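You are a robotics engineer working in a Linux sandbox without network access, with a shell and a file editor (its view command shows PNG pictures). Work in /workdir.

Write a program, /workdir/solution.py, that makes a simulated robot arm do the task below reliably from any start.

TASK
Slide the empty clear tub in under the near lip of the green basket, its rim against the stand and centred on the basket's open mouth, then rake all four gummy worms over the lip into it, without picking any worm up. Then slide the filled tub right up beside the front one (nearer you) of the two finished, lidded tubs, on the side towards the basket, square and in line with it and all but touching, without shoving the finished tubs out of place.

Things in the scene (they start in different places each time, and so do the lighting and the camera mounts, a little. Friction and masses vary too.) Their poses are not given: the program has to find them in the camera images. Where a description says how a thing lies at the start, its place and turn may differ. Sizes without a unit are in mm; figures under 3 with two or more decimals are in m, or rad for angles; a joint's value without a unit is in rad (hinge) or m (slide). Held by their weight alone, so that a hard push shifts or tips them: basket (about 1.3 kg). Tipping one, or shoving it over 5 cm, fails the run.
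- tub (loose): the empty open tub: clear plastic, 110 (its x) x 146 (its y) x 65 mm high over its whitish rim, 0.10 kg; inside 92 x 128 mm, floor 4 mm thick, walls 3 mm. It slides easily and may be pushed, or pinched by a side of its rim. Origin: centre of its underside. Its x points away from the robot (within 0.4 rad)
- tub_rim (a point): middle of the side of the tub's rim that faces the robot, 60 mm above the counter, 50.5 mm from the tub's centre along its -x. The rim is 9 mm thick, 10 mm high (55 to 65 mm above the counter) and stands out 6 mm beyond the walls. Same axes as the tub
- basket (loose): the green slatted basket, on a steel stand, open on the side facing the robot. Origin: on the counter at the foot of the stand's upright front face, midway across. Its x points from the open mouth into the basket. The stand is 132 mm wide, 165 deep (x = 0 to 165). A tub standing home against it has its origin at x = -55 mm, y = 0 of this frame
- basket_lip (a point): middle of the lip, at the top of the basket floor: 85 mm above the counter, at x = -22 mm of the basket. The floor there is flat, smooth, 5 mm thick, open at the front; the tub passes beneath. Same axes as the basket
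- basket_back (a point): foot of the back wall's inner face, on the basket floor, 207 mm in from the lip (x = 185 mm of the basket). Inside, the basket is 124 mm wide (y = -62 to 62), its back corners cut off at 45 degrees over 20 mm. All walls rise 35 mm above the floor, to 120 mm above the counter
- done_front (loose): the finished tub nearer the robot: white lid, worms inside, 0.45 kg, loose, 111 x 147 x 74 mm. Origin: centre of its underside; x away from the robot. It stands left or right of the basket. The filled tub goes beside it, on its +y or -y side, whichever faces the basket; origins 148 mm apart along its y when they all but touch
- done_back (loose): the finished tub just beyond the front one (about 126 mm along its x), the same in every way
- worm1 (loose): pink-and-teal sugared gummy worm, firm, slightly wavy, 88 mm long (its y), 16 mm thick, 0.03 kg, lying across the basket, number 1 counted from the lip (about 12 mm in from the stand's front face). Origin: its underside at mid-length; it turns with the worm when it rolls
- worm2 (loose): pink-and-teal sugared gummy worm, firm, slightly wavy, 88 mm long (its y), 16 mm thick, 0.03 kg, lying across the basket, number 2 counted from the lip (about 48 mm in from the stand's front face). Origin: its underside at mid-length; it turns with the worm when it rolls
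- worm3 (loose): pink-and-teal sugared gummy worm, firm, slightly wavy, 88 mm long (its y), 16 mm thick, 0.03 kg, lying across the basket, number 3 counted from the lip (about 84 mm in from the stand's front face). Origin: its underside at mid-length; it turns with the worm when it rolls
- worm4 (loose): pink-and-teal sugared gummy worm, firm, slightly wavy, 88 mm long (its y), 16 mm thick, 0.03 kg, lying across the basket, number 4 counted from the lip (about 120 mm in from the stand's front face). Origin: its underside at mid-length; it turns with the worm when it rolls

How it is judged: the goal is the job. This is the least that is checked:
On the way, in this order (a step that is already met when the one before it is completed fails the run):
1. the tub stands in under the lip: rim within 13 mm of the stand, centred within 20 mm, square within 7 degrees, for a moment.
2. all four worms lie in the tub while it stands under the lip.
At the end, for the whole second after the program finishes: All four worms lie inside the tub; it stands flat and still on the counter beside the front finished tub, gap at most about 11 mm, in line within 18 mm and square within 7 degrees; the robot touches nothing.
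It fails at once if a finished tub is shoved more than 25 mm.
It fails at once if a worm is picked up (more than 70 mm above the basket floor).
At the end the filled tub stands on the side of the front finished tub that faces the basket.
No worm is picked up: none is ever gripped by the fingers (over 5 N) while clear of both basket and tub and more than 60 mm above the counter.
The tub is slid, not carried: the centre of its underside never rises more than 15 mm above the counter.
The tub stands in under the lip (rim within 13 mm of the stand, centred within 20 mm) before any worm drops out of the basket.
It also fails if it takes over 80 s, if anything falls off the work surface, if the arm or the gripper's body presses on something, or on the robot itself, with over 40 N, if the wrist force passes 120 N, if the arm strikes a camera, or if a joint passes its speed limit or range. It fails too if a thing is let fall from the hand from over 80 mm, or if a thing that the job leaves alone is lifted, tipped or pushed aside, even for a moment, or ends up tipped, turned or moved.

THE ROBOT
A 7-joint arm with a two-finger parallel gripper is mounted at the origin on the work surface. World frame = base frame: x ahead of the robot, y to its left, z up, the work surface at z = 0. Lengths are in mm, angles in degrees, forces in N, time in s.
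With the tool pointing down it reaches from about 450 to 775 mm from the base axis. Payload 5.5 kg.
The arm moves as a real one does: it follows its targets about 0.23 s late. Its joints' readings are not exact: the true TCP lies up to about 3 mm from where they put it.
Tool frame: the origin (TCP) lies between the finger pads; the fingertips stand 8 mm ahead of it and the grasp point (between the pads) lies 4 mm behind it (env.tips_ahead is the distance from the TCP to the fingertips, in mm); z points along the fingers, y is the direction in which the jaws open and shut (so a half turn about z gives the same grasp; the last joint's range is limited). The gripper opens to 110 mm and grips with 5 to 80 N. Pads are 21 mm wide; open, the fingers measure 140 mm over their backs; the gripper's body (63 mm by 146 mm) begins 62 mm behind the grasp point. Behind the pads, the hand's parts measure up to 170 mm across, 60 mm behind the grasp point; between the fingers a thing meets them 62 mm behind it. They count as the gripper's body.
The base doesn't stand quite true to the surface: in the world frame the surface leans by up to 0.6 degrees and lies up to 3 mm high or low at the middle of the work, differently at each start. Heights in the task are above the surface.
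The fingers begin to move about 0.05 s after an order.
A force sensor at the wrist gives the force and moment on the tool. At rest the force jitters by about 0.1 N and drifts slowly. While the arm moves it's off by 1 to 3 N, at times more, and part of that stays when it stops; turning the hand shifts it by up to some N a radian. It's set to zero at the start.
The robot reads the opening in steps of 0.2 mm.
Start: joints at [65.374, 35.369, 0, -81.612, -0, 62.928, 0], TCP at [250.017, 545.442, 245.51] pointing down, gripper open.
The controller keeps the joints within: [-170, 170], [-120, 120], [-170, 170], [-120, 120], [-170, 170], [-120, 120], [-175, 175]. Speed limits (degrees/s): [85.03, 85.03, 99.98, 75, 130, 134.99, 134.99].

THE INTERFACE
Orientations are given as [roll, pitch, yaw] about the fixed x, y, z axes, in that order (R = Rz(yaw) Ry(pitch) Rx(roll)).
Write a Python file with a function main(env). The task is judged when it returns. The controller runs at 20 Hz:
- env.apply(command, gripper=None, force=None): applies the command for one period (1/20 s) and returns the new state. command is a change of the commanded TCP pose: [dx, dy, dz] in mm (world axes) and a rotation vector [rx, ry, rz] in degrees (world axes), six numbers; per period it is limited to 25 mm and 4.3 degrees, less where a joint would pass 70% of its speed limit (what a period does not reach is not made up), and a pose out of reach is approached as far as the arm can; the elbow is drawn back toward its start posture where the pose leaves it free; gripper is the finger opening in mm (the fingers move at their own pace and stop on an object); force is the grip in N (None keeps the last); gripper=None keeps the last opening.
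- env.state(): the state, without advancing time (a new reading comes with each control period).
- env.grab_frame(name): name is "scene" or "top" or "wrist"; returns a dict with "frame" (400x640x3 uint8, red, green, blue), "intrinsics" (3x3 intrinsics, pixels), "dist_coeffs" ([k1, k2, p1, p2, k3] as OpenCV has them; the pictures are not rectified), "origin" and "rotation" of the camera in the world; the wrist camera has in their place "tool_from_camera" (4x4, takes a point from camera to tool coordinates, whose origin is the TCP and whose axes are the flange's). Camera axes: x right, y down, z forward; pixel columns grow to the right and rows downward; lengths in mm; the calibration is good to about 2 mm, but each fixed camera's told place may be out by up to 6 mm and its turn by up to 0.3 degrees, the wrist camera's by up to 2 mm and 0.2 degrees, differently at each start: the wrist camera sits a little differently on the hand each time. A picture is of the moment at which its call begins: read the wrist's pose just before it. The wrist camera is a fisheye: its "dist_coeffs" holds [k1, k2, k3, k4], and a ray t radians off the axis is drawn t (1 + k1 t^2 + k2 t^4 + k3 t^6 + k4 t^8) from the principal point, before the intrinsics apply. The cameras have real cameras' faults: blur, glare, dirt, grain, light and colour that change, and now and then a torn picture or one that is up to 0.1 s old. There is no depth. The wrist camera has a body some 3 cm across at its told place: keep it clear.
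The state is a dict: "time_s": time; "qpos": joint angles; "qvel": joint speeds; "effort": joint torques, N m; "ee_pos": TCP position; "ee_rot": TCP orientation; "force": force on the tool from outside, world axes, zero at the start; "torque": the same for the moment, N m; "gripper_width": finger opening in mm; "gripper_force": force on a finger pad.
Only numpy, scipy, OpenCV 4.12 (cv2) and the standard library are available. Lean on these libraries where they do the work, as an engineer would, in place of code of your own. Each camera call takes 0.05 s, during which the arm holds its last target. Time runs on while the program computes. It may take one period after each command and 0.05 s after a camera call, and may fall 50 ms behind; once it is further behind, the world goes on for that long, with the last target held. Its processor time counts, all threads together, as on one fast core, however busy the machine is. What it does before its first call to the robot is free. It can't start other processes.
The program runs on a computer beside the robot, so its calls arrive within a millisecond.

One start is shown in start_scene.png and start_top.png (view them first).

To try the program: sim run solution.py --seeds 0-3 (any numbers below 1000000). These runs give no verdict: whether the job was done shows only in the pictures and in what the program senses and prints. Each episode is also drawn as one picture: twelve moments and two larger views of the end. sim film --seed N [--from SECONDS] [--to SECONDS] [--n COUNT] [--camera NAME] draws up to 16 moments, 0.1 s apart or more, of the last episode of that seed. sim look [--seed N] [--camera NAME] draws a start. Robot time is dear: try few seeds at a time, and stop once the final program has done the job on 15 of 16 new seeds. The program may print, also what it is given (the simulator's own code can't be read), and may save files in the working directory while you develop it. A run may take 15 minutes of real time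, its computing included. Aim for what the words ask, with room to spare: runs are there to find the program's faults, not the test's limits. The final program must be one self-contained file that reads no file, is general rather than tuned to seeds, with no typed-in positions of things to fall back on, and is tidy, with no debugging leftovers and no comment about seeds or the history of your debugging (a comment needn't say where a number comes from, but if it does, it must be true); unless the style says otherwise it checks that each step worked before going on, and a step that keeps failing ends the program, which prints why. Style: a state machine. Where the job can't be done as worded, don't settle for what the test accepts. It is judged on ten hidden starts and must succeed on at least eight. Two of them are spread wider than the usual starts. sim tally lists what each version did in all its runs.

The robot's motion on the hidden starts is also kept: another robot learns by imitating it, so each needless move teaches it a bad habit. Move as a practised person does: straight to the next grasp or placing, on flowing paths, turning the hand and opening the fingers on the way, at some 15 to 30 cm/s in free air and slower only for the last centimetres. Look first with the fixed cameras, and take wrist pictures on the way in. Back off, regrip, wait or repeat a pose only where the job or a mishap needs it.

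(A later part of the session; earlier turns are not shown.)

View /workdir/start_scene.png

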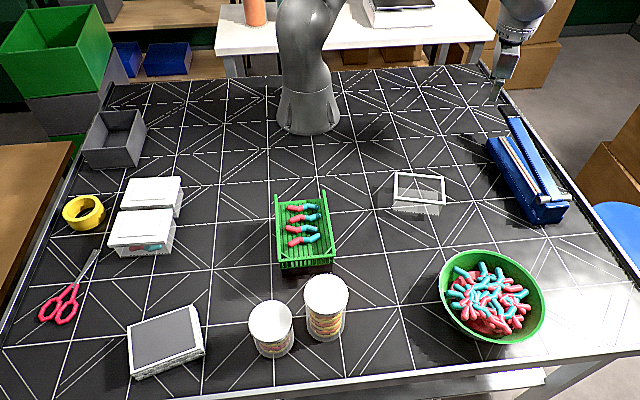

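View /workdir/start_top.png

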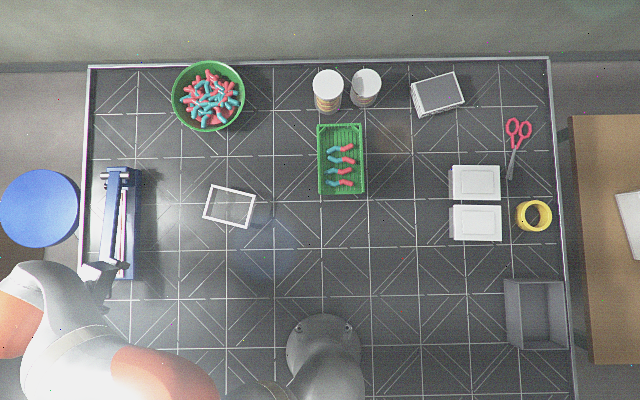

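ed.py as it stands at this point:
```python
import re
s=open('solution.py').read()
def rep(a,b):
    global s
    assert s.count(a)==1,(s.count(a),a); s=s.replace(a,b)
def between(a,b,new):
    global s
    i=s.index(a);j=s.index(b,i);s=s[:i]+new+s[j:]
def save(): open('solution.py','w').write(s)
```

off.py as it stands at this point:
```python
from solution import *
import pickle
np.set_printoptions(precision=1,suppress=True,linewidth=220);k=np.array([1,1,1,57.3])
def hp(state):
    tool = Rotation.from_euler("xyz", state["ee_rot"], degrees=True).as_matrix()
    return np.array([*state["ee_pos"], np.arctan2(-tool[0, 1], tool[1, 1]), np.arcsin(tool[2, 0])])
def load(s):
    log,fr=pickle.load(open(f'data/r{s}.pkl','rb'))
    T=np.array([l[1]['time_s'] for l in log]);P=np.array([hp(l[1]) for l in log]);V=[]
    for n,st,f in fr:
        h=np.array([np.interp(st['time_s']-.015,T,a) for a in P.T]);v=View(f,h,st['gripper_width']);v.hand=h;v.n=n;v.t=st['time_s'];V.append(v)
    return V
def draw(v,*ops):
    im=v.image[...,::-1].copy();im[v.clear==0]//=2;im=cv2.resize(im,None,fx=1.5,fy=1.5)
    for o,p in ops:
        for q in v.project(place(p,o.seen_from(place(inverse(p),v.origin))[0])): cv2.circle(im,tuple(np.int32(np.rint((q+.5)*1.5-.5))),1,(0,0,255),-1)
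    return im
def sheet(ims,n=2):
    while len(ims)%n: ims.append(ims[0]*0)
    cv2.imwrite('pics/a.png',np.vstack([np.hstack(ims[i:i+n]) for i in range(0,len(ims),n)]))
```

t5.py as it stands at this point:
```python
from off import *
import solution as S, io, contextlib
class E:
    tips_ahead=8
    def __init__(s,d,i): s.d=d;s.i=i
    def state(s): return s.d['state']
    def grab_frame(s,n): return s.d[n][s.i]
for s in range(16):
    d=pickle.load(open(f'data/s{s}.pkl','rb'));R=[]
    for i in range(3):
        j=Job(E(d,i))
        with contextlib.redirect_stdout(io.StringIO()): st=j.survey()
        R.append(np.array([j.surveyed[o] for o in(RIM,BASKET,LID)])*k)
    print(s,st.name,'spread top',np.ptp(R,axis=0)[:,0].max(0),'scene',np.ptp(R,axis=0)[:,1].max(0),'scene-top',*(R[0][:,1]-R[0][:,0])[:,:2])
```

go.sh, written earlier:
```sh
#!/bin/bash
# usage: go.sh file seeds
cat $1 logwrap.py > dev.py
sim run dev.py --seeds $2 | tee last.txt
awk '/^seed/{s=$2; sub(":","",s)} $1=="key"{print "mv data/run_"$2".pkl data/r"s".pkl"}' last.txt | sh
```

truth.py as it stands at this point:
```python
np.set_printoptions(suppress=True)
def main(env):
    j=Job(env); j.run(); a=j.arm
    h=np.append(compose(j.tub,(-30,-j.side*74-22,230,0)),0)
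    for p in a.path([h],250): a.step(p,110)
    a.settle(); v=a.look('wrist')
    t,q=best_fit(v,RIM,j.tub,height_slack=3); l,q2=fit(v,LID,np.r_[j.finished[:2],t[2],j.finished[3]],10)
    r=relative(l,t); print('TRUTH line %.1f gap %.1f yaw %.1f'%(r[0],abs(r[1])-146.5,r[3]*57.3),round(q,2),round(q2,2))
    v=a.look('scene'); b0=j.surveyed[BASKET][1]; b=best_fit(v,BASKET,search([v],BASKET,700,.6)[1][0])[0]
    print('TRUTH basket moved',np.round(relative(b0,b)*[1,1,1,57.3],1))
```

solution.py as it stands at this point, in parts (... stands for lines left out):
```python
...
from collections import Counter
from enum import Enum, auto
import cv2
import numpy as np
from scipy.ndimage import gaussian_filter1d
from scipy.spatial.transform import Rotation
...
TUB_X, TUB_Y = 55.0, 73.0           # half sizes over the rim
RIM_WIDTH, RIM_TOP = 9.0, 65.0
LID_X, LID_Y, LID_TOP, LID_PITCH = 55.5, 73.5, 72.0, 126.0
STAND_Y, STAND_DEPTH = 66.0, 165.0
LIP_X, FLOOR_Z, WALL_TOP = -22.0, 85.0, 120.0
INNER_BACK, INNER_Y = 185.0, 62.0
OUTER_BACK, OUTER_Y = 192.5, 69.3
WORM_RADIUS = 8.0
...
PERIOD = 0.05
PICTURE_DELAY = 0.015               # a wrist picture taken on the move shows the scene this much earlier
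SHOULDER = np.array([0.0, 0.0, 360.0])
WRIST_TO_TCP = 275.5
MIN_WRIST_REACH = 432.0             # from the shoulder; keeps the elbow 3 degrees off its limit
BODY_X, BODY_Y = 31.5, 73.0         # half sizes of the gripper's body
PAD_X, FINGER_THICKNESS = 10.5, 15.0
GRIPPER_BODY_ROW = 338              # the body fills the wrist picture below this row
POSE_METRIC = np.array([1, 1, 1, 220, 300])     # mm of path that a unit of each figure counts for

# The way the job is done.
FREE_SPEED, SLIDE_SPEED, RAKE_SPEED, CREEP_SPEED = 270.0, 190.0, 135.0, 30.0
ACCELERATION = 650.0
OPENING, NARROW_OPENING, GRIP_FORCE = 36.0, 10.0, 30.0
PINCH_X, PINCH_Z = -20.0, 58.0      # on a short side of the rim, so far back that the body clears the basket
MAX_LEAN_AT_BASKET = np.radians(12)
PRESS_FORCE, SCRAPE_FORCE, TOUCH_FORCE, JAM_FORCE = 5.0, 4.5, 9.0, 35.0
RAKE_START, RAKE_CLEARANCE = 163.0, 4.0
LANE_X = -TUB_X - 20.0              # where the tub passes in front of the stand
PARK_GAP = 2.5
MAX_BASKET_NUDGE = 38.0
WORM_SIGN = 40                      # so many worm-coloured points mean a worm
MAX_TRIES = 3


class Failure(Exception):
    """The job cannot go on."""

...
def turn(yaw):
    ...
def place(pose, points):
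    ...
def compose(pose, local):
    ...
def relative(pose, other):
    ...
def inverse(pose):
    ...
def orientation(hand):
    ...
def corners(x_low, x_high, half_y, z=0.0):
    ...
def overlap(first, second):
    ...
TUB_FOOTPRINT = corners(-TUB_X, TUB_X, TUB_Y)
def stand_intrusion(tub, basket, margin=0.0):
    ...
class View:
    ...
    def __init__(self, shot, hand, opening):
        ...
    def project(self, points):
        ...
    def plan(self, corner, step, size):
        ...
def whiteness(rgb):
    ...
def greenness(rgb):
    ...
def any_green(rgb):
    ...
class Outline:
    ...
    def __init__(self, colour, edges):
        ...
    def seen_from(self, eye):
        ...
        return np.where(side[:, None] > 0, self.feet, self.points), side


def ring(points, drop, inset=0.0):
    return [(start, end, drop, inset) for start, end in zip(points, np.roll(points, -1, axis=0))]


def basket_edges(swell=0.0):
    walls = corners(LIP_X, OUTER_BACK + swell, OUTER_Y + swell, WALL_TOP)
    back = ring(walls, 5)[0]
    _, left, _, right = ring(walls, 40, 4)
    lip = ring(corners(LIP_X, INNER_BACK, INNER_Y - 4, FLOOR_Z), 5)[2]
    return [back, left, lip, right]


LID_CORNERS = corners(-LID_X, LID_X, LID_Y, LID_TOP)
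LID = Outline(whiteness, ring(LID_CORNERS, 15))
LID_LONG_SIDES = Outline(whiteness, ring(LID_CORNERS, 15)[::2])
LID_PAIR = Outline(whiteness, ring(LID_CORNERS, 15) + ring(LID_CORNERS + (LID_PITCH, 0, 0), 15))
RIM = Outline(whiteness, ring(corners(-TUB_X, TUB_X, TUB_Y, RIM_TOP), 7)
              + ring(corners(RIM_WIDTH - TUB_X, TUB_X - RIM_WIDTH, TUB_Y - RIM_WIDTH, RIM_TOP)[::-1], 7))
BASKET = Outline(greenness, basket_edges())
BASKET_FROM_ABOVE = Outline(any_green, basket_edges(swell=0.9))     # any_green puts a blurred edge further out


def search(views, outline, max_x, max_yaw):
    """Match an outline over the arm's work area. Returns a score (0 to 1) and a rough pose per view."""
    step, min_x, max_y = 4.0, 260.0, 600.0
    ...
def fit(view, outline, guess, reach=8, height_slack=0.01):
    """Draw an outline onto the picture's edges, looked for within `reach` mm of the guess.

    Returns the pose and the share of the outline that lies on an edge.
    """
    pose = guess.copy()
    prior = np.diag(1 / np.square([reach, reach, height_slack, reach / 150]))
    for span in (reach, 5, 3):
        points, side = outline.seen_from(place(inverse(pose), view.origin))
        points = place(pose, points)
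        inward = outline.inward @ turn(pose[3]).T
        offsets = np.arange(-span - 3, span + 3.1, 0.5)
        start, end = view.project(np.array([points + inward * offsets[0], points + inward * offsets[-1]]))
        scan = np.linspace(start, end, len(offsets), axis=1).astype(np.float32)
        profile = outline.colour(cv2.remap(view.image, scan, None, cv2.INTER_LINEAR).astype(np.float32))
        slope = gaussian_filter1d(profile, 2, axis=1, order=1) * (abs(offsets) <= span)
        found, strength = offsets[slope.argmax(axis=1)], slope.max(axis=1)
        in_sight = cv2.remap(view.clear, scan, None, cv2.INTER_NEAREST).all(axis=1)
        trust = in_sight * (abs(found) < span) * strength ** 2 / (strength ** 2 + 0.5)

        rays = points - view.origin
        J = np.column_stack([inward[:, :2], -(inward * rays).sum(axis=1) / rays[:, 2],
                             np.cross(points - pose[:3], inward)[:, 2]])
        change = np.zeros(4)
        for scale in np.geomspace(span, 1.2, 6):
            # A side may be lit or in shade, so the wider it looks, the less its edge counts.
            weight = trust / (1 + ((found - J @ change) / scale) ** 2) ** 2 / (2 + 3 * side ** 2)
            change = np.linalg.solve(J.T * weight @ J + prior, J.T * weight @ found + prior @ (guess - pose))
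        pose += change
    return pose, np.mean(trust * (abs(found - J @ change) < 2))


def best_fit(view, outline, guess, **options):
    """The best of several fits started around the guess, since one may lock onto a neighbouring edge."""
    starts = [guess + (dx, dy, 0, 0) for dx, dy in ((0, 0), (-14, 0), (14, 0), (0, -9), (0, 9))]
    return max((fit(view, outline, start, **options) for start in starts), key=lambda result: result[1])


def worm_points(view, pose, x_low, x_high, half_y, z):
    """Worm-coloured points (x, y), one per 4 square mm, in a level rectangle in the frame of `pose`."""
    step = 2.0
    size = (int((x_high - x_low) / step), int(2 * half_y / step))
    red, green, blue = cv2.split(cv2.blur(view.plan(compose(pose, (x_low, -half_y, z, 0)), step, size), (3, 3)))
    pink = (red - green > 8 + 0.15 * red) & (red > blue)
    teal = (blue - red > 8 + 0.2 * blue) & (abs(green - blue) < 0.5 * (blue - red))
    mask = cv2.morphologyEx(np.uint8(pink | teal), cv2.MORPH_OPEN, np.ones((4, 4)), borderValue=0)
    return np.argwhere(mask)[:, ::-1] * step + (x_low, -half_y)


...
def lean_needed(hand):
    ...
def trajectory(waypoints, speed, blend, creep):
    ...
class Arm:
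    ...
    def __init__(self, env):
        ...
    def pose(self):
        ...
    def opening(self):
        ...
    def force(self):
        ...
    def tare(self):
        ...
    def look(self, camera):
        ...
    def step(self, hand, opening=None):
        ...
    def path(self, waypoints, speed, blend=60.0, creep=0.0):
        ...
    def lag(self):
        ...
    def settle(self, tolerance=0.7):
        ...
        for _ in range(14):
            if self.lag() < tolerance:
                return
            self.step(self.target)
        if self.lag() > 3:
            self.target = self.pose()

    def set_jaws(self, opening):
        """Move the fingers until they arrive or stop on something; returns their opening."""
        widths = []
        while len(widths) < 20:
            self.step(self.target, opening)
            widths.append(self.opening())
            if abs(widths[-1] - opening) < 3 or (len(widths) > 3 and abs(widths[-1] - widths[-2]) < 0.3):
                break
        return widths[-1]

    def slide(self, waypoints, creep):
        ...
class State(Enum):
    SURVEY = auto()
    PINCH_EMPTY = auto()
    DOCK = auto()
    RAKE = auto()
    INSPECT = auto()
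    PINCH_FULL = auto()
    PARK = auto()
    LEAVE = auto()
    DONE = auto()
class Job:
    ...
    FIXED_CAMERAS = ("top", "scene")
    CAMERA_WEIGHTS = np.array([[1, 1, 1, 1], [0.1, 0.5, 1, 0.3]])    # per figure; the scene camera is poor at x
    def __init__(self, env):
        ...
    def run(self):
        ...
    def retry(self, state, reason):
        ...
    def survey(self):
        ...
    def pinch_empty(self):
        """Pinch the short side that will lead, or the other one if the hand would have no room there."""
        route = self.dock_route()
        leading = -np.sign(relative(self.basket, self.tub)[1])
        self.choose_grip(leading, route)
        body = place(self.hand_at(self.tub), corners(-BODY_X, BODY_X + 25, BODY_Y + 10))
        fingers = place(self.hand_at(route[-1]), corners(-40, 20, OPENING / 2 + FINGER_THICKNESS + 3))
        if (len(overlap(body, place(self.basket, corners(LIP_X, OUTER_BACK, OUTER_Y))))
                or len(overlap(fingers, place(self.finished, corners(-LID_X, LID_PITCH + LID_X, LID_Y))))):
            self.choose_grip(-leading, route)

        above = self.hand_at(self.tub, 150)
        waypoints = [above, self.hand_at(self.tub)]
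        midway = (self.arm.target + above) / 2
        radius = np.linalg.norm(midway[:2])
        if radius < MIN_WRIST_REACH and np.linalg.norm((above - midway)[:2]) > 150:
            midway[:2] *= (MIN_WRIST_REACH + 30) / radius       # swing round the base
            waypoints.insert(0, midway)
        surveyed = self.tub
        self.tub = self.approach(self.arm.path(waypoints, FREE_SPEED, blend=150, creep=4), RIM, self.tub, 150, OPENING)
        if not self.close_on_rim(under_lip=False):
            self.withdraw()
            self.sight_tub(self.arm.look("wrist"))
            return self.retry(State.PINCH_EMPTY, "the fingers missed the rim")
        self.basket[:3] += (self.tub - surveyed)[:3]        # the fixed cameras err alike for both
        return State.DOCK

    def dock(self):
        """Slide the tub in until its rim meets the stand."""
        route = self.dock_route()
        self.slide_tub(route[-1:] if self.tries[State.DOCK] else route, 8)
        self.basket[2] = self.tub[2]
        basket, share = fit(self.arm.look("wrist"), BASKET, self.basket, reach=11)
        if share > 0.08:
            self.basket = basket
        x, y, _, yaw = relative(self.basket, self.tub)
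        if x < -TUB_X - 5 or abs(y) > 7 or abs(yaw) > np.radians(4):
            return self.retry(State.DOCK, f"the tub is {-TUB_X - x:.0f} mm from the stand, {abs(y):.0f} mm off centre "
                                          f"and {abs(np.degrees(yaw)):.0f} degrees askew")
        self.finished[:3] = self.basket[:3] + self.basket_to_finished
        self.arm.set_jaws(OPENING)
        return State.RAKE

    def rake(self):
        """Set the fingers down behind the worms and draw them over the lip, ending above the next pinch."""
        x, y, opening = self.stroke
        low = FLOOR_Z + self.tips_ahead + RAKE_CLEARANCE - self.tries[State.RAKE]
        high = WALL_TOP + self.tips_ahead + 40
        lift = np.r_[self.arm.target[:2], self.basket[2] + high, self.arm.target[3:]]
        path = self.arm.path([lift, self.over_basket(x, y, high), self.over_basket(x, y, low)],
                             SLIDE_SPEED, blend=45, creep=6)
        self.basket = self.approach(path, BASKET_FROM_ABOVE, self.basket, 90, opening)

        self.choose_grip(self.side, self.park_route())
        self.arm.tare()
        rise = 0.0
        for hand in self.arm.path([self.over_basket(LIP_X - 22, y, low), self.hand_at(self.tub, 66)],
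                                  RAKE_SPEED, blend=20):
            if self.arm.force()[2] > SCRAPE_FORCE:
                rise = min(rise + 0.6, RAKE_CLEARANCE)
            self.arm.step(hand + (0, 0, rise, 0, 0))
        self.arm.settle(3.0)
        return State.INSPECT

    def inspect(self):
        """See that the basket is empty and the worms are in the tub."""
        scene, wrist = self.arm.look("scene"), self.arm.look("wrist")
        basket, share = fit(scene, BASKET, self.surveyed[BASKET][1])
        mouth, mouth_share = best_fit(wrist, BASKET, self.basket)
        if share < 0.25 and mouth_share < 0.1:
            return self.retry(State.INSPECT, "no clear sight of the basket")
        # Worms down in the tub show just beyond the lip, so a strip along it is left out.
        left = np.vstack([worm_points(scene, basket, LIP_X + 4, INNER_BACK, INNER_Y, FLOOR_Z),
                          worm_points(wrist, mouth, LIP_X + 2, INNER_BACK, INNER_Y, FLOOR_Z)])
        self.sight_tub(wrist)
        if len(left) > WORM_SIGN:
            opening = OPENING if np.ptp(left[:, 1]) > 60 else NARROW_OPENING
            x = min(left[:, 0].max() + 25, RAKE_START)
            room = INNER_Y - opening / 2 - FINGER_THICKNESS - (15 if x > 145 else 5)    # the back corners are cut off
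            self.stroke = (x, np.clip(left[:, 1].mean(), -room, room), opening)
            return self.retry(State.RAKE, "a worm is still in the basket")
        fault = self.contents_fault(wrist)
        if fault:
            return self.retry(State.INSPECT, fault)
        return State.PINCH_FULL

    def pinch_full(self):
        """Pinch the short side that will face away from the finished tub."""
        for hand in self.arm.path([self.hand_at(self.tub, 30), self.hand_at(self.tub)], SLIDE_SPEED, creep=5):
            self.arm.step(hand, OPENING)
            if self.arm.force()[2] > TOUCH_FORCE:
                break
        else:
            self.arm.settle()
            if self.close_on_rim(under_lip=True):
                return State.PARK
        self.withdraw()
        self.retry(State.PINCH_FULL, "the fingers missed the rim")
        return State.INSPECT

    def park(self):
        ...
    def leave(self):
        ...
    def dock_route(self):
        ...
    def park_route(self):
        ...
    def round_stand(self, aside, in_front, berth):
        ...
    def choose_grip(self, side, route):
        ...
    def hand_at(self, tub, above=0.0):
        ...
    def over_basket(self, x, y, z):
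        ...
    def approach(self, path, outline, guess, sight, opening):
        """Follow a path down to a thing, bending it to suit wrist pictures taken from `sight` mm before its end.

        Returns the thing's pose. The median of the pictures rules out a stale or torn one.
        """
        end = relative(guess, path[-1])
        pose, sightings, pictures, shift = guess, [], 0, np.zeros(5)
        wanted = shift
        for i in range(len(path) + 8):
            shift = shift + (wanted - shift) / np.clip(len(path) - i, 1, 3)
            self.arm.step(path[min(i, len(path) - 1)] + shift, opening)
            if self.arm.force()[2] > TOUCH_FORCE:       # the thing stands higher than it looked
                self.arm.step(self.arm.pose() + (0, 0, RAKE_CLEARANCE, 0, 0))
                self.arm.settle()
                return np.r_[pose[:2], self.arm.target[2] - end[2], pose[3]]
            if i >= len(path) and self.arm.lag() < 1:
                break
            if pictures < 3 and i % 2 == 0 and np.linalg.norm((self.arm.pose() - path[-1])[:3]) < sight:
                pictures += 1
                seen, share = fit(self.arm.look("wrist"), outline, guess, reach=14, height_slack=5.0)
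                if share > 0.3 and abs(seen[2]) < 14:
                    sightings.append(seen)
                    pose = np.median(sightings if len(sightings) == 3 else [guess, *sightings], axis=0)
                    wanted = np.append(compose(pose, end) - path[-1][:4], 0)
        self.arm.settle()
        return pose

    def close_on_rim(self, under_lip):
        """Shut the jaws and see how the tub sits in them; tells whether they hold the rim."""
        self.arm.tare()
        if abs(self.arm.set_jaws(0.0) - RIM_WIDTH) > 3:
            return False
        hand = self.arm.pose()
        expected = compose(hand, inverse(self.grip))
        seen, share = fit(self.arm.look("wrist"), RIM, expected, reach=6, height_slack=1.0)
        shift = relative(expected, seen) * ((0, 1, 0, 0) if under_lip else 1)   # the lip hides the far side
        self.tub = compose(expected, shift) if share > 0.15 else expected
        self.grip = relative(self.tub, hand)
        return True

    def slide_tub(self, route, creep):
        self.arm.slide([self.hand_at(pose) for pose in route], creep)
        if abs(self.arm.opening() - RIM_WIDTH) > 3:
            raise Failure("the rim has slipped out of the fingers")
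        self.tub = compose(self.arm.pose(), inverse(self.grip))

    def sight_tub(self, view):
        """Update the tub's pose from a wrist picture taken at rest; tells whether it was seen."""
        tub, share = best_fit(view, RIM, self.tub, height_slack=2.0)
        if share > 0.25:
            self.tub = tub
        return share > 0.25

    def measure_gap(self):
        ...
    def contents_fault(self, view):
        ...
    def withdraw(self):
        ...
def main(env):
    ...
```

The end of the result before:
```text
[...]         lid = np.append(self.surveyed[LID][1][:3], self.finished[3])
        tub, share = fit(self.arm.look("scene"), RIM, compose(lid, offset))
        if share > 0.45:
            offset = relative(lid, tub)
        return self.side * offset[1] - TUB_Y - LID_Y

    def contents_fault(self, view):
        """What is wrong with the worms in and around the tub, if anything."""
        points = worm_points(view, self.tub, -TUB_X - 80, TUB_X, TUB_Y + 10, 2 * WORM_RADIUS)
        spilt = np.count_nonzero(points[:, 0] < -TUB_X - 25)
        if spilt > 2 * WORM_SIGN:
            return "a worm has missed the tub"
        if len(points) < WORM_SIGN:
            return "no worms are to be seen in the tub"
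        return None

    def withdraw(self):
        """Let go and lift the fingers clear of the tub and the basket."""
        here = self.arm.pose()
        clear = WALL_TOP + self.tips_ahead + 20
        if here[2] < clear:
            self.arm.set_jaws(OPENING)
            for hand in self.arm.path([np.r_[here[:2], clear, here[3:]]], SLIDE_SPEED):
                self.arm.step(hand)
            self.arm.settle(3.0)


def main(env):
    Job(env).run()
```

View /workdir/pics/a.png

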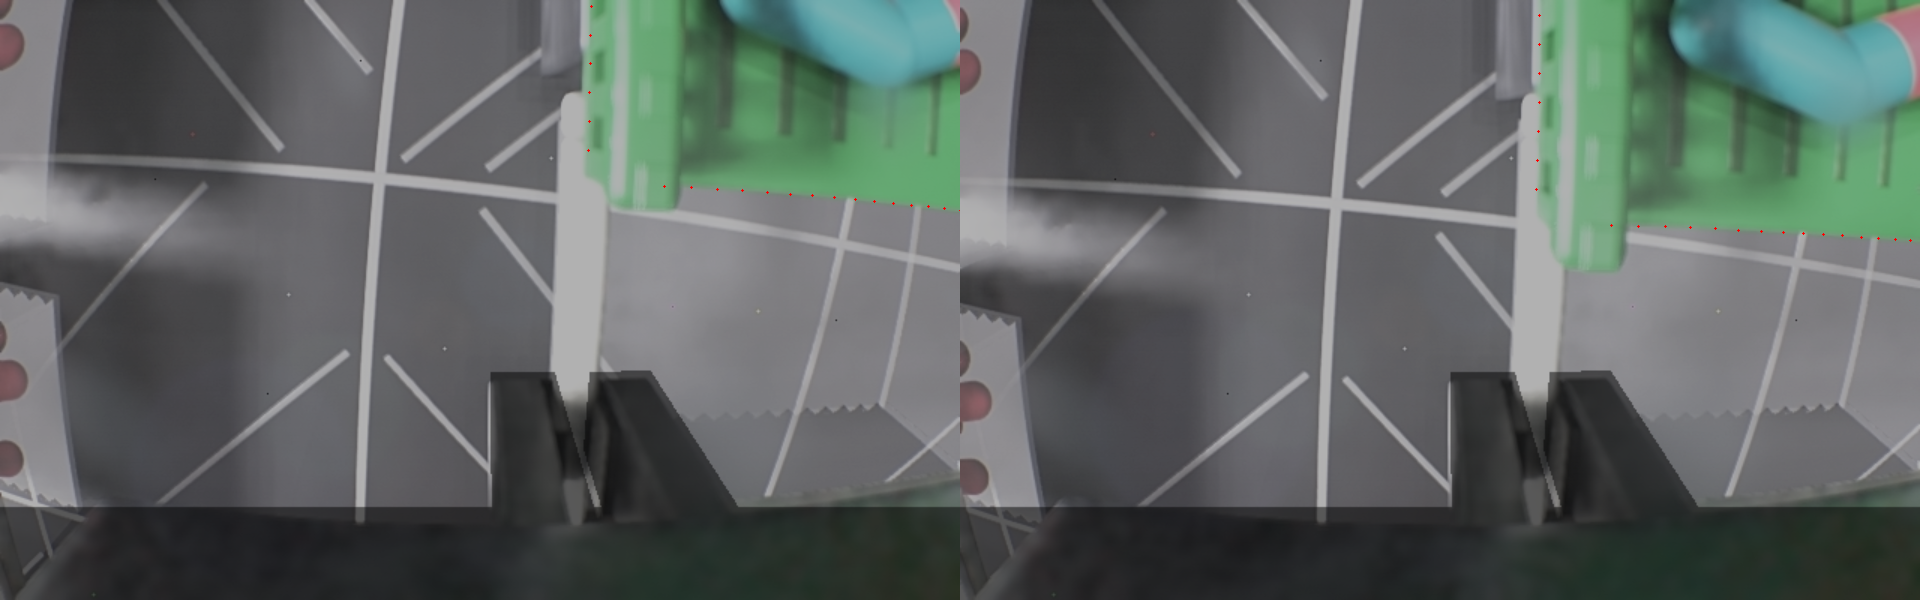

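```bash
cd /workdir; cat > e10.py <<'E'
from ed import *
rep("            # A side may be lit or in shade, so the wider it looks, the less its edge counts.\n","")
rep(" / (2 + 3 * side ** 2)\n"," / variance\n")
rep("        change = np.zeros(4)\n","        # A white side may be lit or in shade, so the wider it looks, the less its edge counts.\n        variance = 2 + 3 * side ** 2 * (outline.colour is whiteness)\n        change = np.zeros(4)\n")
rep("abs(y) > 7 or","abs(y) > 6 or")
rep('''        if not self.close_on_rim(under_lip=False):
''','''        held = self.close_on_rim(under_lip=False)
        if not self.tries[State.PINCH_EMPTY]:
            self.basket[:3] += (self.tub - surveyed)[:3]        # the fixed cameras err alike for both
        if not held:
''')
rep("        self.basket[:3] += (self.tub - surveyed)[:3]        # the fixed cameras err alike for both\n        return State.DOCK","        return State.DOCK")
rep("MAX_BASKET_NUDGE = 38.0\n","MAX_BASKET_NUDGE = 38.0             # how far the stand may be eased back if it is in the tub's place\n")
save()
E
python3 e10.py; python3 -m pyflakes solution.py; cat > t11.py <<'E'
from off import *
for s in(8,0,3,4,7,11,13,15):
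    V=load(s);W=[v for v in V if v.n=='wrist']
    b=best_fit(V[0],BASKET,search(V[:2],BASKET,700,.4)[1][0])[0];b=fit(W[6],BASKET_FROM_ABOVE,b,14,5)[0]
    print(s,*[relative(b,fit(W[4],BASKET,compose(b,(dx,dy,0,0)),11)[0])[:2] for dx,dy in((0,0),(-8,-8),(8,6),(-5,5),(5,-5))])
E
python3 t11.py
```

```text
8 [-0.2 -3.2] [-0.1 -3.3] [ 0.  -3.2] [-0.1 -3.2] [-0.  -3.3]
0 [ 1.5 -1.5] [ 1.5 -1.6] [ 1.6 -1.5] [ 1.4 -1.5] [ 1.5 -1.6]
3 [ 2.6 -1.5] [ 2.7 -1.5] [ 2.7 -1.4] [ 2.7 -1.3] [ 2.6 -1.4]
4 [ 1.  -1.6] [ 0.9 -1.9] [ 0.9 -1.6] [ 0.9 -1.9] [ 1.  -1.8]
7 [ 2.3 -0.8] [ 2.2 -0.8] [ 2.1 -0.9] [ 2.3 -0.7] [ 2.2 -0.8]
11 [ 0.5 -2.2] [ 0.5 -2.3] [ 0.6 -2.3] [ 0.5 -2.4] [ 0.5 -2.3]
13 [ 1.4 -2.4] [ 1.4 -2.4] [ 1.6 -2.4] [ 1.5 -2.4] [ 1.4 -2.5]
15 [ 0.8 -2.5] [ 0.7 -2.7] [ 0.8 -2.6] [ 0.8 -2.5] [ 0.6 -2.6]
```

```bash
cd /workdir; md5sum solution.py; sim run solution.py --seeds 100-103; sim film --seed 100 --camera wrist --from 16 --n 4; ls -t pics | head -6
```

```text
8c3c81b8109fed3538a4aaef7a9507fd  solution.py
seed 100: stopped at 16.32 s: the force at the wrist passed 120 N (16.32 s, 0.62 s of it while the program computed)
  peaks (forces smoothed over 0.04 s; joint_speed as a share of its limit): {'wrist_N': 136.16, 'joint_speed': 0.39}
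seed 101: ran (18.47 s, 0.62 s of it while the program computed)
  peaks (forces smoothed over 0.04 s; joint_speed as a share of its limit): {'wrist_N': 10.75, 'joint_speed': 0.56}
  printed:
    Done: the filled tub stands beside the front finished tub.
seed 102: ran (18.57 s, 0.62 s of it while the program computed)
  peaks (forces smoothed over 0.04 s; joint_speed as a share of its limit): {'wrist_N': 7.43, 'joint_speed': 0.51}
  printed:
    Done: the filled tub stands beside the front finished tub.
seed 103: ran (21.28 s, 0.63 s of it while the program computed)
  peaks (forces smoothed over 0.04 s; joint_speed as a share of its limit): {'wrist_N': 8.35, 'joint_speed': 0.55}
  printed:
    Done: the filled tub stands beside the front finished tub.
seed 100 drawn, picture: /workdir/pics/film_43_100.png
seed 101 drawn, picture: /workdir/pics/film_43_101.png
seed 102 drawn, picture: /workdir/pics/film_43_102.png
seed 103 drawn, picture: /workdir/pics/film_43_103.png
4 run
picture: /workdir/pics/part_0_100.png
part_0_100.png
film_43_103.png
film_43_102.png
film_43_101.png
film_43_100.png
a.png
```

```bash
cd /workdir; p=$(sim film --seed 100 --camera wrist --from 13.2 --to 16.3 --n 16 | awk '{print $NF}'); cp $p pics/a.png
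```

View /workdir/pics/a.png

View /workdir/pics/film_43_100.png

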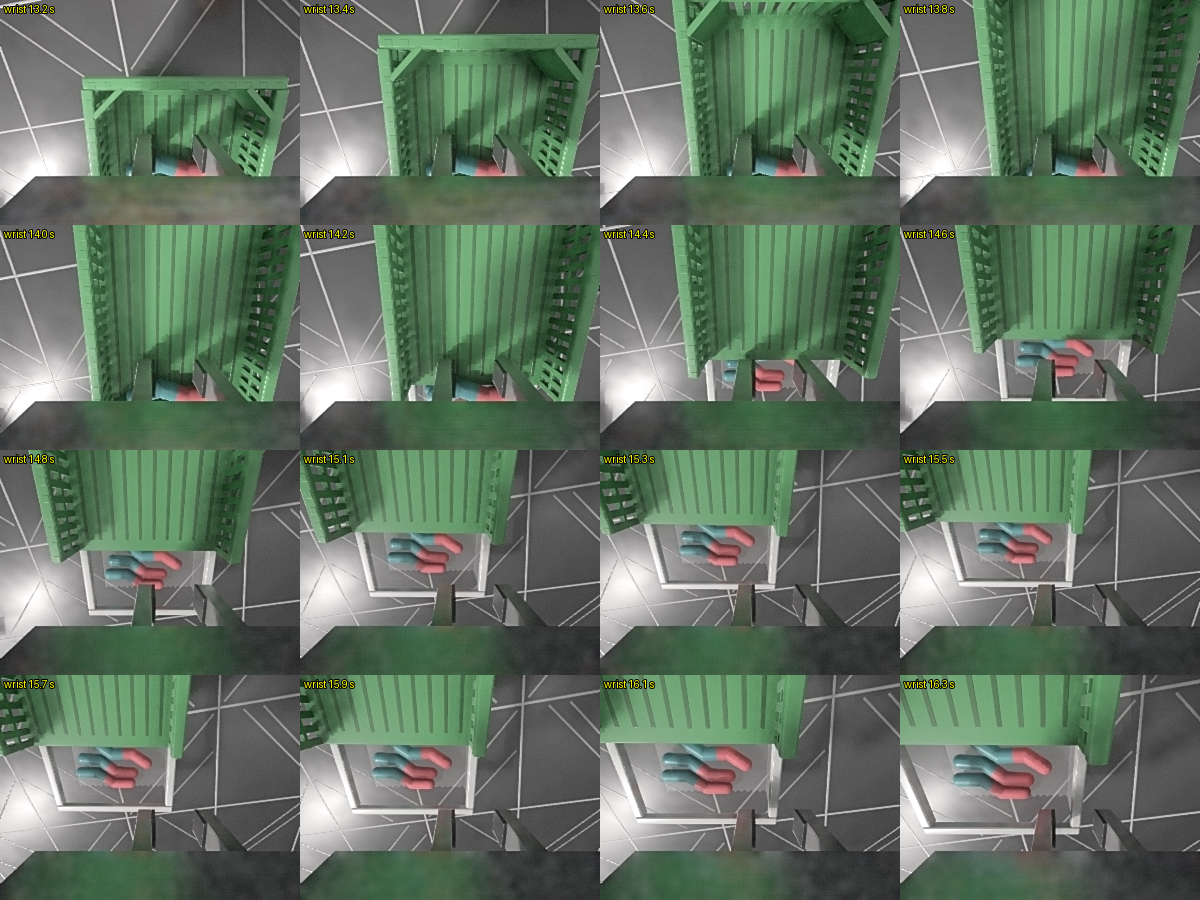

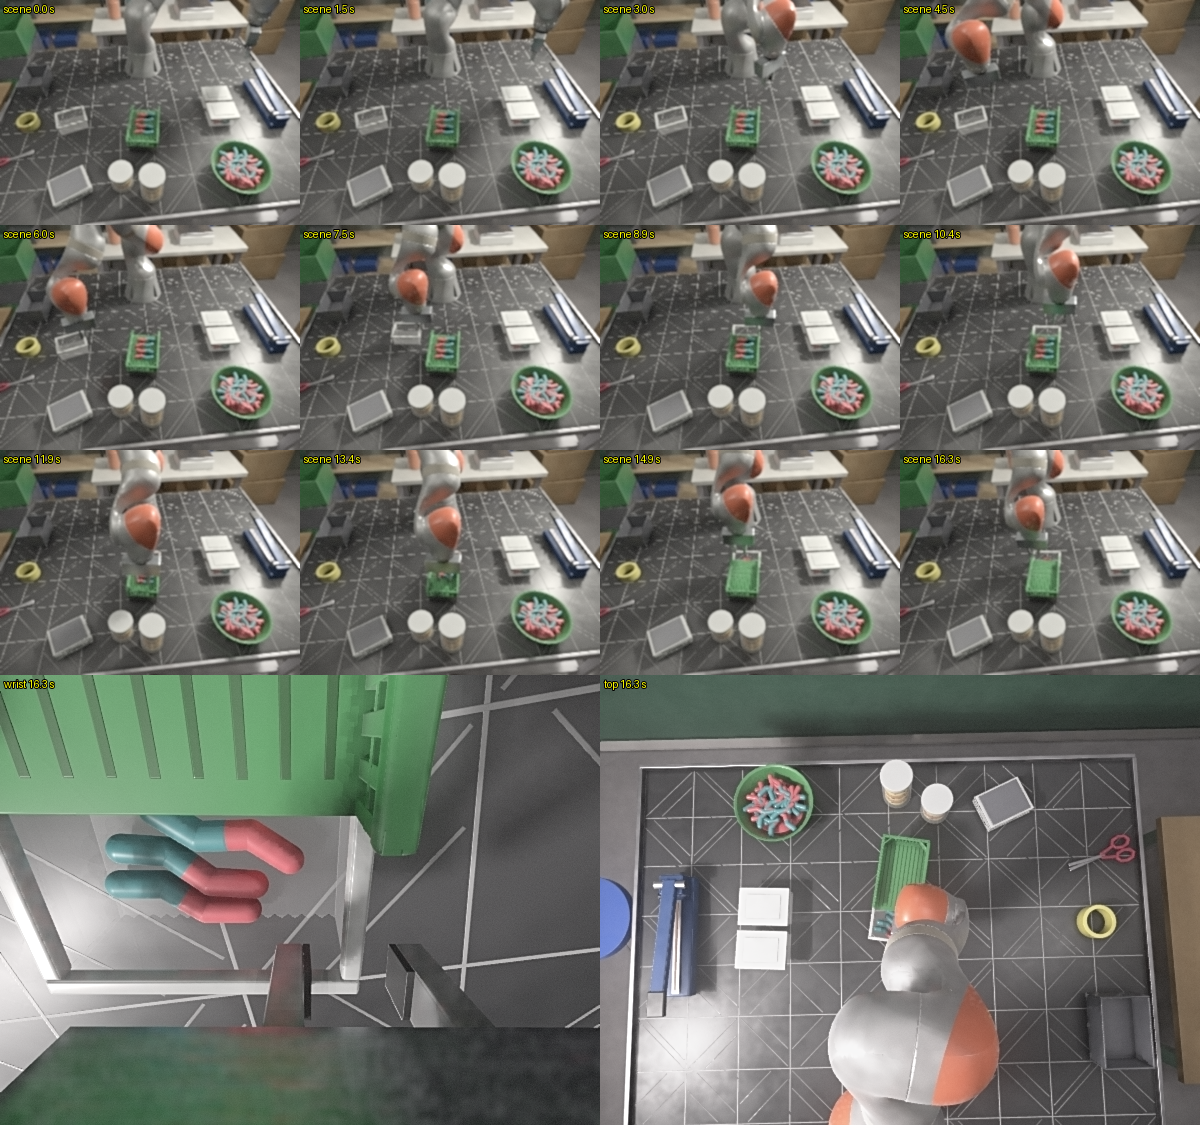

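```bash
cd /workdir; cat solution.py - > exp2.py <<'E'
np.set_printoptions(suppress=True,precision=2)
_s=Job.sight_tub
def st(s,v):
    print('before',s.tub.tolist()); r=_s(s,v); print('after',s.tub); return r
Job.sight_tub=st
Job.pinch_full=lambda s: State.DONE
E
./go.sh exp2.py 100; cat > t12.py <<'E'
from off import *
t=np.array(eval([l for l in open('last.txt') if 'before' in l][0].split('before')[1]))
v=[v for v in load(100) if v.n=='wrist'][8]
for d in((0,0),(-14,0),(14,0),(0,-9),(0,9)):
    p,q=fit(v,RIM,t+(*d,0,0),height_slack=2);print(d,relative(t,p)*k,round(q,2))
sheet([draw(v,(RIM,t)),draw(v,(RIM,best_fit(v,RIM,t,height_slack=2)[0]))])
E
python3 t12.py
```

View /workdir/pics/a.png

```text
seed 100: ran (16.67 s, 0.47 s of it while the program computed)
  peaks (forces smoothed over 0.04 s; joint_speed as a share of its limit): {'wrist_N': 6.77, 'joint_speed': 0.39}
  printed:
    before [442.30366429132994, -11.021598017749703, 1.628940093596988, -0.16497912769313286]
    after [427.31  -9.43  -0.62  -0.17]
    Done: the filled tub stands beside the front finished tub.
    key 6485
seed 100 drawn, picture: /workdir/pics/film_44_100.png
1 run
(0, 0) [ 2.1 -0.7 -2.2  0.2] 0.44
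(-14, 0) [-14.9  -0.8  -2.3  -0.2] 0.47
(14, 0) [15.5 -0.6 -2.5  0.1] 0.39
(0, -9) [ 2.5 -7.5 -1.4 -0.2] 0.23
(0, 9) [ 3.7  5.4  0.3 -0.3] 0.24
```

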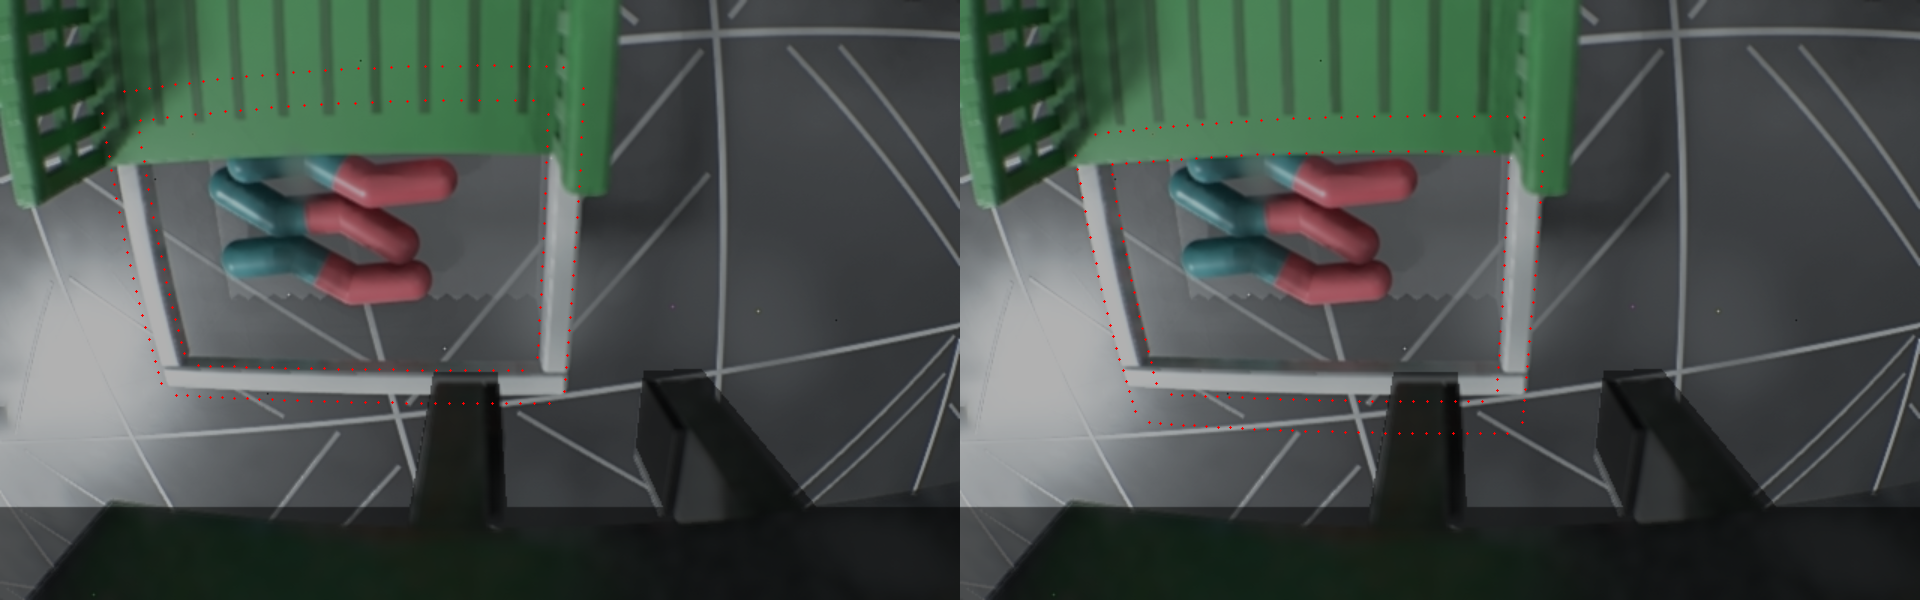

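```bash
cd /workdir; cat > e11.py <<'E'
from ed import *
rep("def basket_edges(",'''def rim_edges(under_lip=False):
    """The rim's outer and inner edges; under the lip, only those that the basket leaves in sight."""
    far = TUB_X + LIP_X - 5 if under_lip else TUB_X
    outer = ring(corners(-TUB_X, far, TUB_Y, RIM_TOP), 7)
    inner = ring(corners(RIM_WIDTH - TUB_X, far - RIM_WIDTH, TUB_Y - RIM_WIDTH, RIM_TOP)[::-1], 7)
    if under_lip:
        del outer[0], inner[2]
    return outer + inner


def basket_edges(''')
between("RIM = Outline(","BASKET = Outline","RIM = Outline(whiteness, rim_edges())\nRIM_UNDER_LIP = Outline(whiteness, rim_edges(under_lip=True))\n")
between('    """The best of several fits',"def worm_points",'''    """The fit from the guess, unless one started nearby is clearly better: it may lock onto a neighbouring edge."""
    first = fit(view, outline, guess, **options)
    others = [fit(view, outline, guess + (dx, dy, 0, 0), **options) for dx, dy in ((-14, 0), (14, 0), (0, -9), (0, 9))]
    best = max(others, key=lambda result: result[1])
    return best if best[1] > first[1] + 0.08 else first


''')
rep("def sight_tub(self, view):","def sight_tub(self, view, outline=RIM):")
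rep("best_fit(view, RIM, self.tub","best_fit(view, outline, self.tub")
rep("self.sight_tub(wrist)","self.sight_tub(wrist, RIM_UNDER_LIP)")
rep('''        seen, share = fit(self.arm.look("wrist"), RIM, expected''','''        outline = RIM_UNDER_LIP if under_lip else RIM
        seen, share = fit(self.arm.look("wrist"), outline, expected''')
rep("SLIDE_SPEED, creep=5)","SLIDE_SPEED, creep=17)")
rep("blend=150, creep=4), RIM, self.tub, 150, OPENING)","blend=150, creep=17), RIM, self.tub, 150, OPENING)")
rep("PINCH_X, PINCH_Z = -20.0, 58.0","PINCH_X, PINCH_Z = -20.0, 58.0")
save()
E
python3 e11.py; python3 -m pyflakes solution.py; cat > t13.py <<'E'
from off import *
for s in(100,0,2,3,4,5,7,9,11,13,15):
    V=load(s);W=[v for v in V if v.n=='wrist']
    b=best_fit(V[0],BASKET,search(V[:2],BASKET,700,.4)[1][0])[0];b=fit(W[6],BASKET_FROM_ABOVE,b,14,5)[0];t=compose(b,(-55,0,0,0))
    R=[best_fit(W[8],RIM_UNDER_LIP,compose(t,(dx,dy,dz,0)),height_slack=2) for dx,dy,dz in((0,0,0),(-5,-4,4),(5,4,-3),(-12,0,2),(15,3,0))]
    g=fit(W[9],RIM_UNDER_LIP,R[0][0],6,1) if len(W)>9 else R[0]
    print(s,*[f'{relative(t,p)[:2]} {q:.2f}' for p,q in R],'| grip',relative(R[0][0],g[0])[1].round(1),round(g[1],2))
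E
python3 t13.py; python3 t5.py | cut -c1-75
cat solution.py - > exp2.py <<'E'
_p=Job.pinch_full
def pf(s):
    if not s.tries[State.PINCH_FULL]: s.tub=compose(s.tub,(-20,0,0,0))
    return _p(s)
Job.pinch_full=pf
E
cat truth.py >> exp2.py; ./go.sh exp2.py 100
```

```text
100 [ 2.1 -3.6] 0.59 [ 2.3 -3.6] 0.59 [ 1.8 -3.4] 0.58 [ 2.1 -3.5] 0.59 [15.6 -3.3] 0.53 | grip 0.0 0.59
0 [-0.7 -0.2] 0.68 [-0.4 -0.1] 0.68 [-0.8 -0.4] 0.67 [-0.5 -0.1] 0.67 [-0.7 -0.2] 0.71 | grip 1.1 0.14
2 [0.4 0.3] 0.66 [0.6 0.5] 0.67 [0.1 0.1] 0.66 [0.6 0.5] 0.66 [0.4 0.3] 0.66 | grip 0.8 0.15
3 [1.5 4.2] 0.67 [5.4 4.8] 0.61 [1.5 4.2] 0.67 [1.7 4.3] 0.65 [1.6 4.3] 0.66 | grip 0.8 0.12
4 [-1.  2.] 0.65 [-0.9  2.2] 0.65 [-1.3  2. ] 0.67 [-0.9  2.2] 0.65 [12.7  2.1] 0.58 | grip 1.4 0.09
5 [ 2.9 -4.7] 0.79 [ 3.2 -4.8] 0.78 [ 2.7 -4.7] 0.79 [ 3.  -4.8] 0.79 [ 2.9 -4.7] 0.79 | grip 0.1 0.28
7 [0.9 2.5] 0.67 [1.2 2.7] 0.66 [0.7 2.3] 0.67 [0.9 2.6] 0.67 [0.9 2.5] 0.67 | grip 1.5 0.09
9 [ 2.2 -5.2] 0.73 [ 2.6 -5.3] 0.73 [ 2.1 -5.1] 0.72 [ 2.5 -5.2] 0.73 [20.9 -3.8] 0.39 | grip -0.3 0.3
11 [ 2.7 -2.8] 0.61 [ 3.  -2.9] 0.61 [ 2.5 -2.8] 0.61 [ 2.9 -2.8] 0.61 [ 2.7 -2.8] 0.61 | grip 0.3 0.24
13 [-0.5 -0.5] 0.75 [-0.1 -0.3] 0.76 [-0.6 -0.5] 0.76 [-0.3 -0.3] 0.76 [-0.4 -0.4] 0.75 | grip -0.1 0.14
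15 [ 2.5 -1.7] 0.75 [ 3.  -1.8] 0.75 [ 2.3 -1.6] 0.75 [ 2.7 -1.7] 0.75 [ 2.6 -1.7] 0.75 | grip 2.4 0.26
0 PINCH_EMPTY spread top [0.2 0.2 0.  0. ] scene [0.3 0.3 0.  0.2] scene-to
1 PINCH_EMPTY spread top [0.1 0.1 0.  0. ] scene [0.1 0.4 0.  0.2] scene-to
2 PINCH_EMPTY spread top [0.1 0.3 0.  0.1] scene [0.4 0.4 0.  0.3] scene-to
3 PINCH_EMPTY spread top [0.1 0.1 0.  0. ] scene [5.4 0.3 0.  0.2] scene-to
4 PINCH_EMPTY spread top [0.1 0.1 0.  0.1] scene [0.4 0.2 0.  0.2] scene-to
5 PINCH_EMPTY spread top [0.1 0.1 0.  0.1] scene [0.4 0.5 0.  0.1] scene-to
6 PINCH_EMPTY spread top [0.2 0.5 0.  0.2] scene [1.  0.3 0.  1. ] scene-to
7 PINCH_EMPTY spread top [0.1 0.3 0.  0.1] scene [0.2 0.1 0.  0.1] scene-to
8 PINCH_EMPTY spread top [0.1 0.1 0.  0.1] scene [0.2 0.1 0.  0.1] scene-to
9 PINCH_EMPTY spread top [0.3 0.4 0.  0.3] scene [0.1 0.3 0.  0.3] scene-to
10 PINCH_EMPTY spread top [0.2 0.2 0.  0.1] scene [0.2 0.1 0.  0.2] scene-t
11 PINCH_EMPTY spread top [0.4 0.7 0.  0.4] scene [0.5 0.1 0.  0.2] scene-t
12 PINCH_EMPTY spread top [0.1 0.4 0.  0.1] scene [0.3 0.1 0.  0.1] scene-t
13 PINCH_EMPTY spread top [0.1 0.3 0.  0.2] scene [0.2 0.  0.  0.1] scene-t
14 PINCH_EMPTY spread top [0.5 0.5 0.  0.2] scene [16.2  2.3  0.   0.4] sce
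15 PINCH_EMPTY spread top [0.1 0.1 0.  0.1] scene [1.4 0.2 0.  0.2] scene-t
seed 100: stopped at 16.72 s: the force at the wrist passed 120 N (16.72 s, 0.47 s of it while the program computed)
  peaks (forces smoothed over 0.04 s; joint_speed as a share of its limit): {'wrist_N': 127.91, 'joint_speed': 0.4}
  printed:
    key 6485
seed 100 drawn, picture: /workdir/pics/film_45_100.png
1 run
```

```bash
cd /workdir; python3 -c "
from off import *
log,_=pickle.load(open('data/r100.pkl','rb'))
for c,st in log[-16:]: print(round(st['time_s'],2),c[:3],st['ee_pos'],st['force'])"
```

```text
15.97 [-3.   0.3 -6.7] [410.2 -75.3 122.8] [-0.3 -0.1  1. ]
16.02 [-3.2  0.4 -8.3] [409.1 -75.1 120.3] [0.4 0.1 1.3]
16.07 [-2.6  0.3 -8. ] [407.5 -75.  116.5] [-0.5 -0.6  1.1]
16.12 [-1.7  0.2 -6.6] [405.4 -74.8 111.6] [-0.6  0.2  1.3]
16.17 [-1.   0.1 -5.1] [403.3 -74.5 105.9] [-0.8  0.3  0. ]
16.22 [-0.5  0.1 -3.5] [401.2 -74.3  99.8] [-0.6 -0.3  0.2]
16.27 [-0.2  0.  -2. ] [399.3 -74.1  93.9] [-1.2  0.5 -0.3]
16.32 [-0.1  0.  -1.5] [397.8 -73.9  88.7] [-0.6 -0.1 -0.5]
16.37 [-0.1  0.  -1.5] [396.6 -73.8  84.2] [-0.3  0.4  0.1]
16.42 [-0.1  0.  -1.5] [395.7 -73.7  80.6] [-0.4  0.1 -0.2]
16.47 [-0.   0.  -1.5] [395.1 -73.6  77.5] [-0.2  0.5 -0.3]
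16.52 [-0.   0.  -1.5] [394.6 -73.6  75. ] [-0.8  0.9 -0.3]
16.57 [-0.   0.  -1.5] [394.2 -73.5  72.7] [-0.3  0.5  0.3]
16.62 [-0.   0.  -1.5] [394.  -73.5  70.8] [-0.1  0.5  9.4]
16.67 [0. 0. 0.] [393.8 -73.5  69.6] [-6.5 -2.2 99.5]
16.72 [ 0.  -0.   1.2] [393.7 -73.5  68.9] [-11.8  -3.1 157.4]
```

```bash
cd /workdir; cat > e12.py <<'E'
from ed import *
rep("    def set_jaws(",'''    def recoil_if_touching(self):
        """If the fingertips have landed on something, spring back to just above it; tells whether they had."""
        if self.force()[2] < TOUCH_FORCE:
            return False
        contact = self.pose()
        for height in (3 * TIP_CLEARANCE, TIP_CLEARANCE):       # the overshoot turns the lagging arm round sooner
            self.step(contact + (0, 0, height, 0, 0))
        self.settle()
        return True

    def set_jaws(''')
between("            if self.arm.force()[2] > TOUCH_FORCE:       # the thing","                return np.r_[pose","            if self.arm.recoil_if_touching():       # the thing stands higher than it looked\n")
between("        for hand in self.arm.path([self.hand_at(self.tub, 30)","                break",'''        path = self.arm.path([self.hand_at(self.tub, 30), self.hand_at(self.tub)], SLIDE_SPEED, creep=17)
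        for hand in [*path, *[path[-1]] * 3]:
            self.arm.step(hand, OPENING)
            if self.arm.recoil_if_touching():
''')
rep("5.0, 4.5, 9.0, 35.0","5.0, 4.5, 8.0, 35.0")
save()
E
python3 e12.py; sed -i 's/RAKE_CLEARANCE/TIP_CLEARANCE/g' solution.py; python3 -m pyflakes solution.py
cat solution.py - > exp2.py <<'E'
_p=Job.pinch_full
def pf(s):
    if not s.tries[State.PINCH_FULL]: s.tub=compose(s.tub,(-20,0,0,0))
    return _p(s)
Job.pinch_full=pf
E
sed -i "s/b=best_fit(v,BASKET,search(\[v\],BASKET,700,.6)\[1\]\[0\])/b=best_fit(v,BASKET,b0)/" truth.py; cat truth.py >> exp2.py; ./go.sh exp2.py 100
```

```text
seed 100: ran (26.52 s, 0.47 s of it while the program computed)
  peaks (forces smoothed over 0.04 s; joint_speed as a share of its limit): {'wrist_N': 77.17, 'joint_speed': 0.4}
  printed:
    PINCH_FULL again: the fingers missed the rim.
    Done: the filled tub stands beside the front finished tub.
    TRUTH line 0.7 gap 5.0 yaw 1.0 0.86 1.0
    TRUTH basket moved [-0.4 -0.   0.   0.1]
    key 6485
seed 100 drawn, picture: /workdir/pics/film_46_100.png
1 run
```

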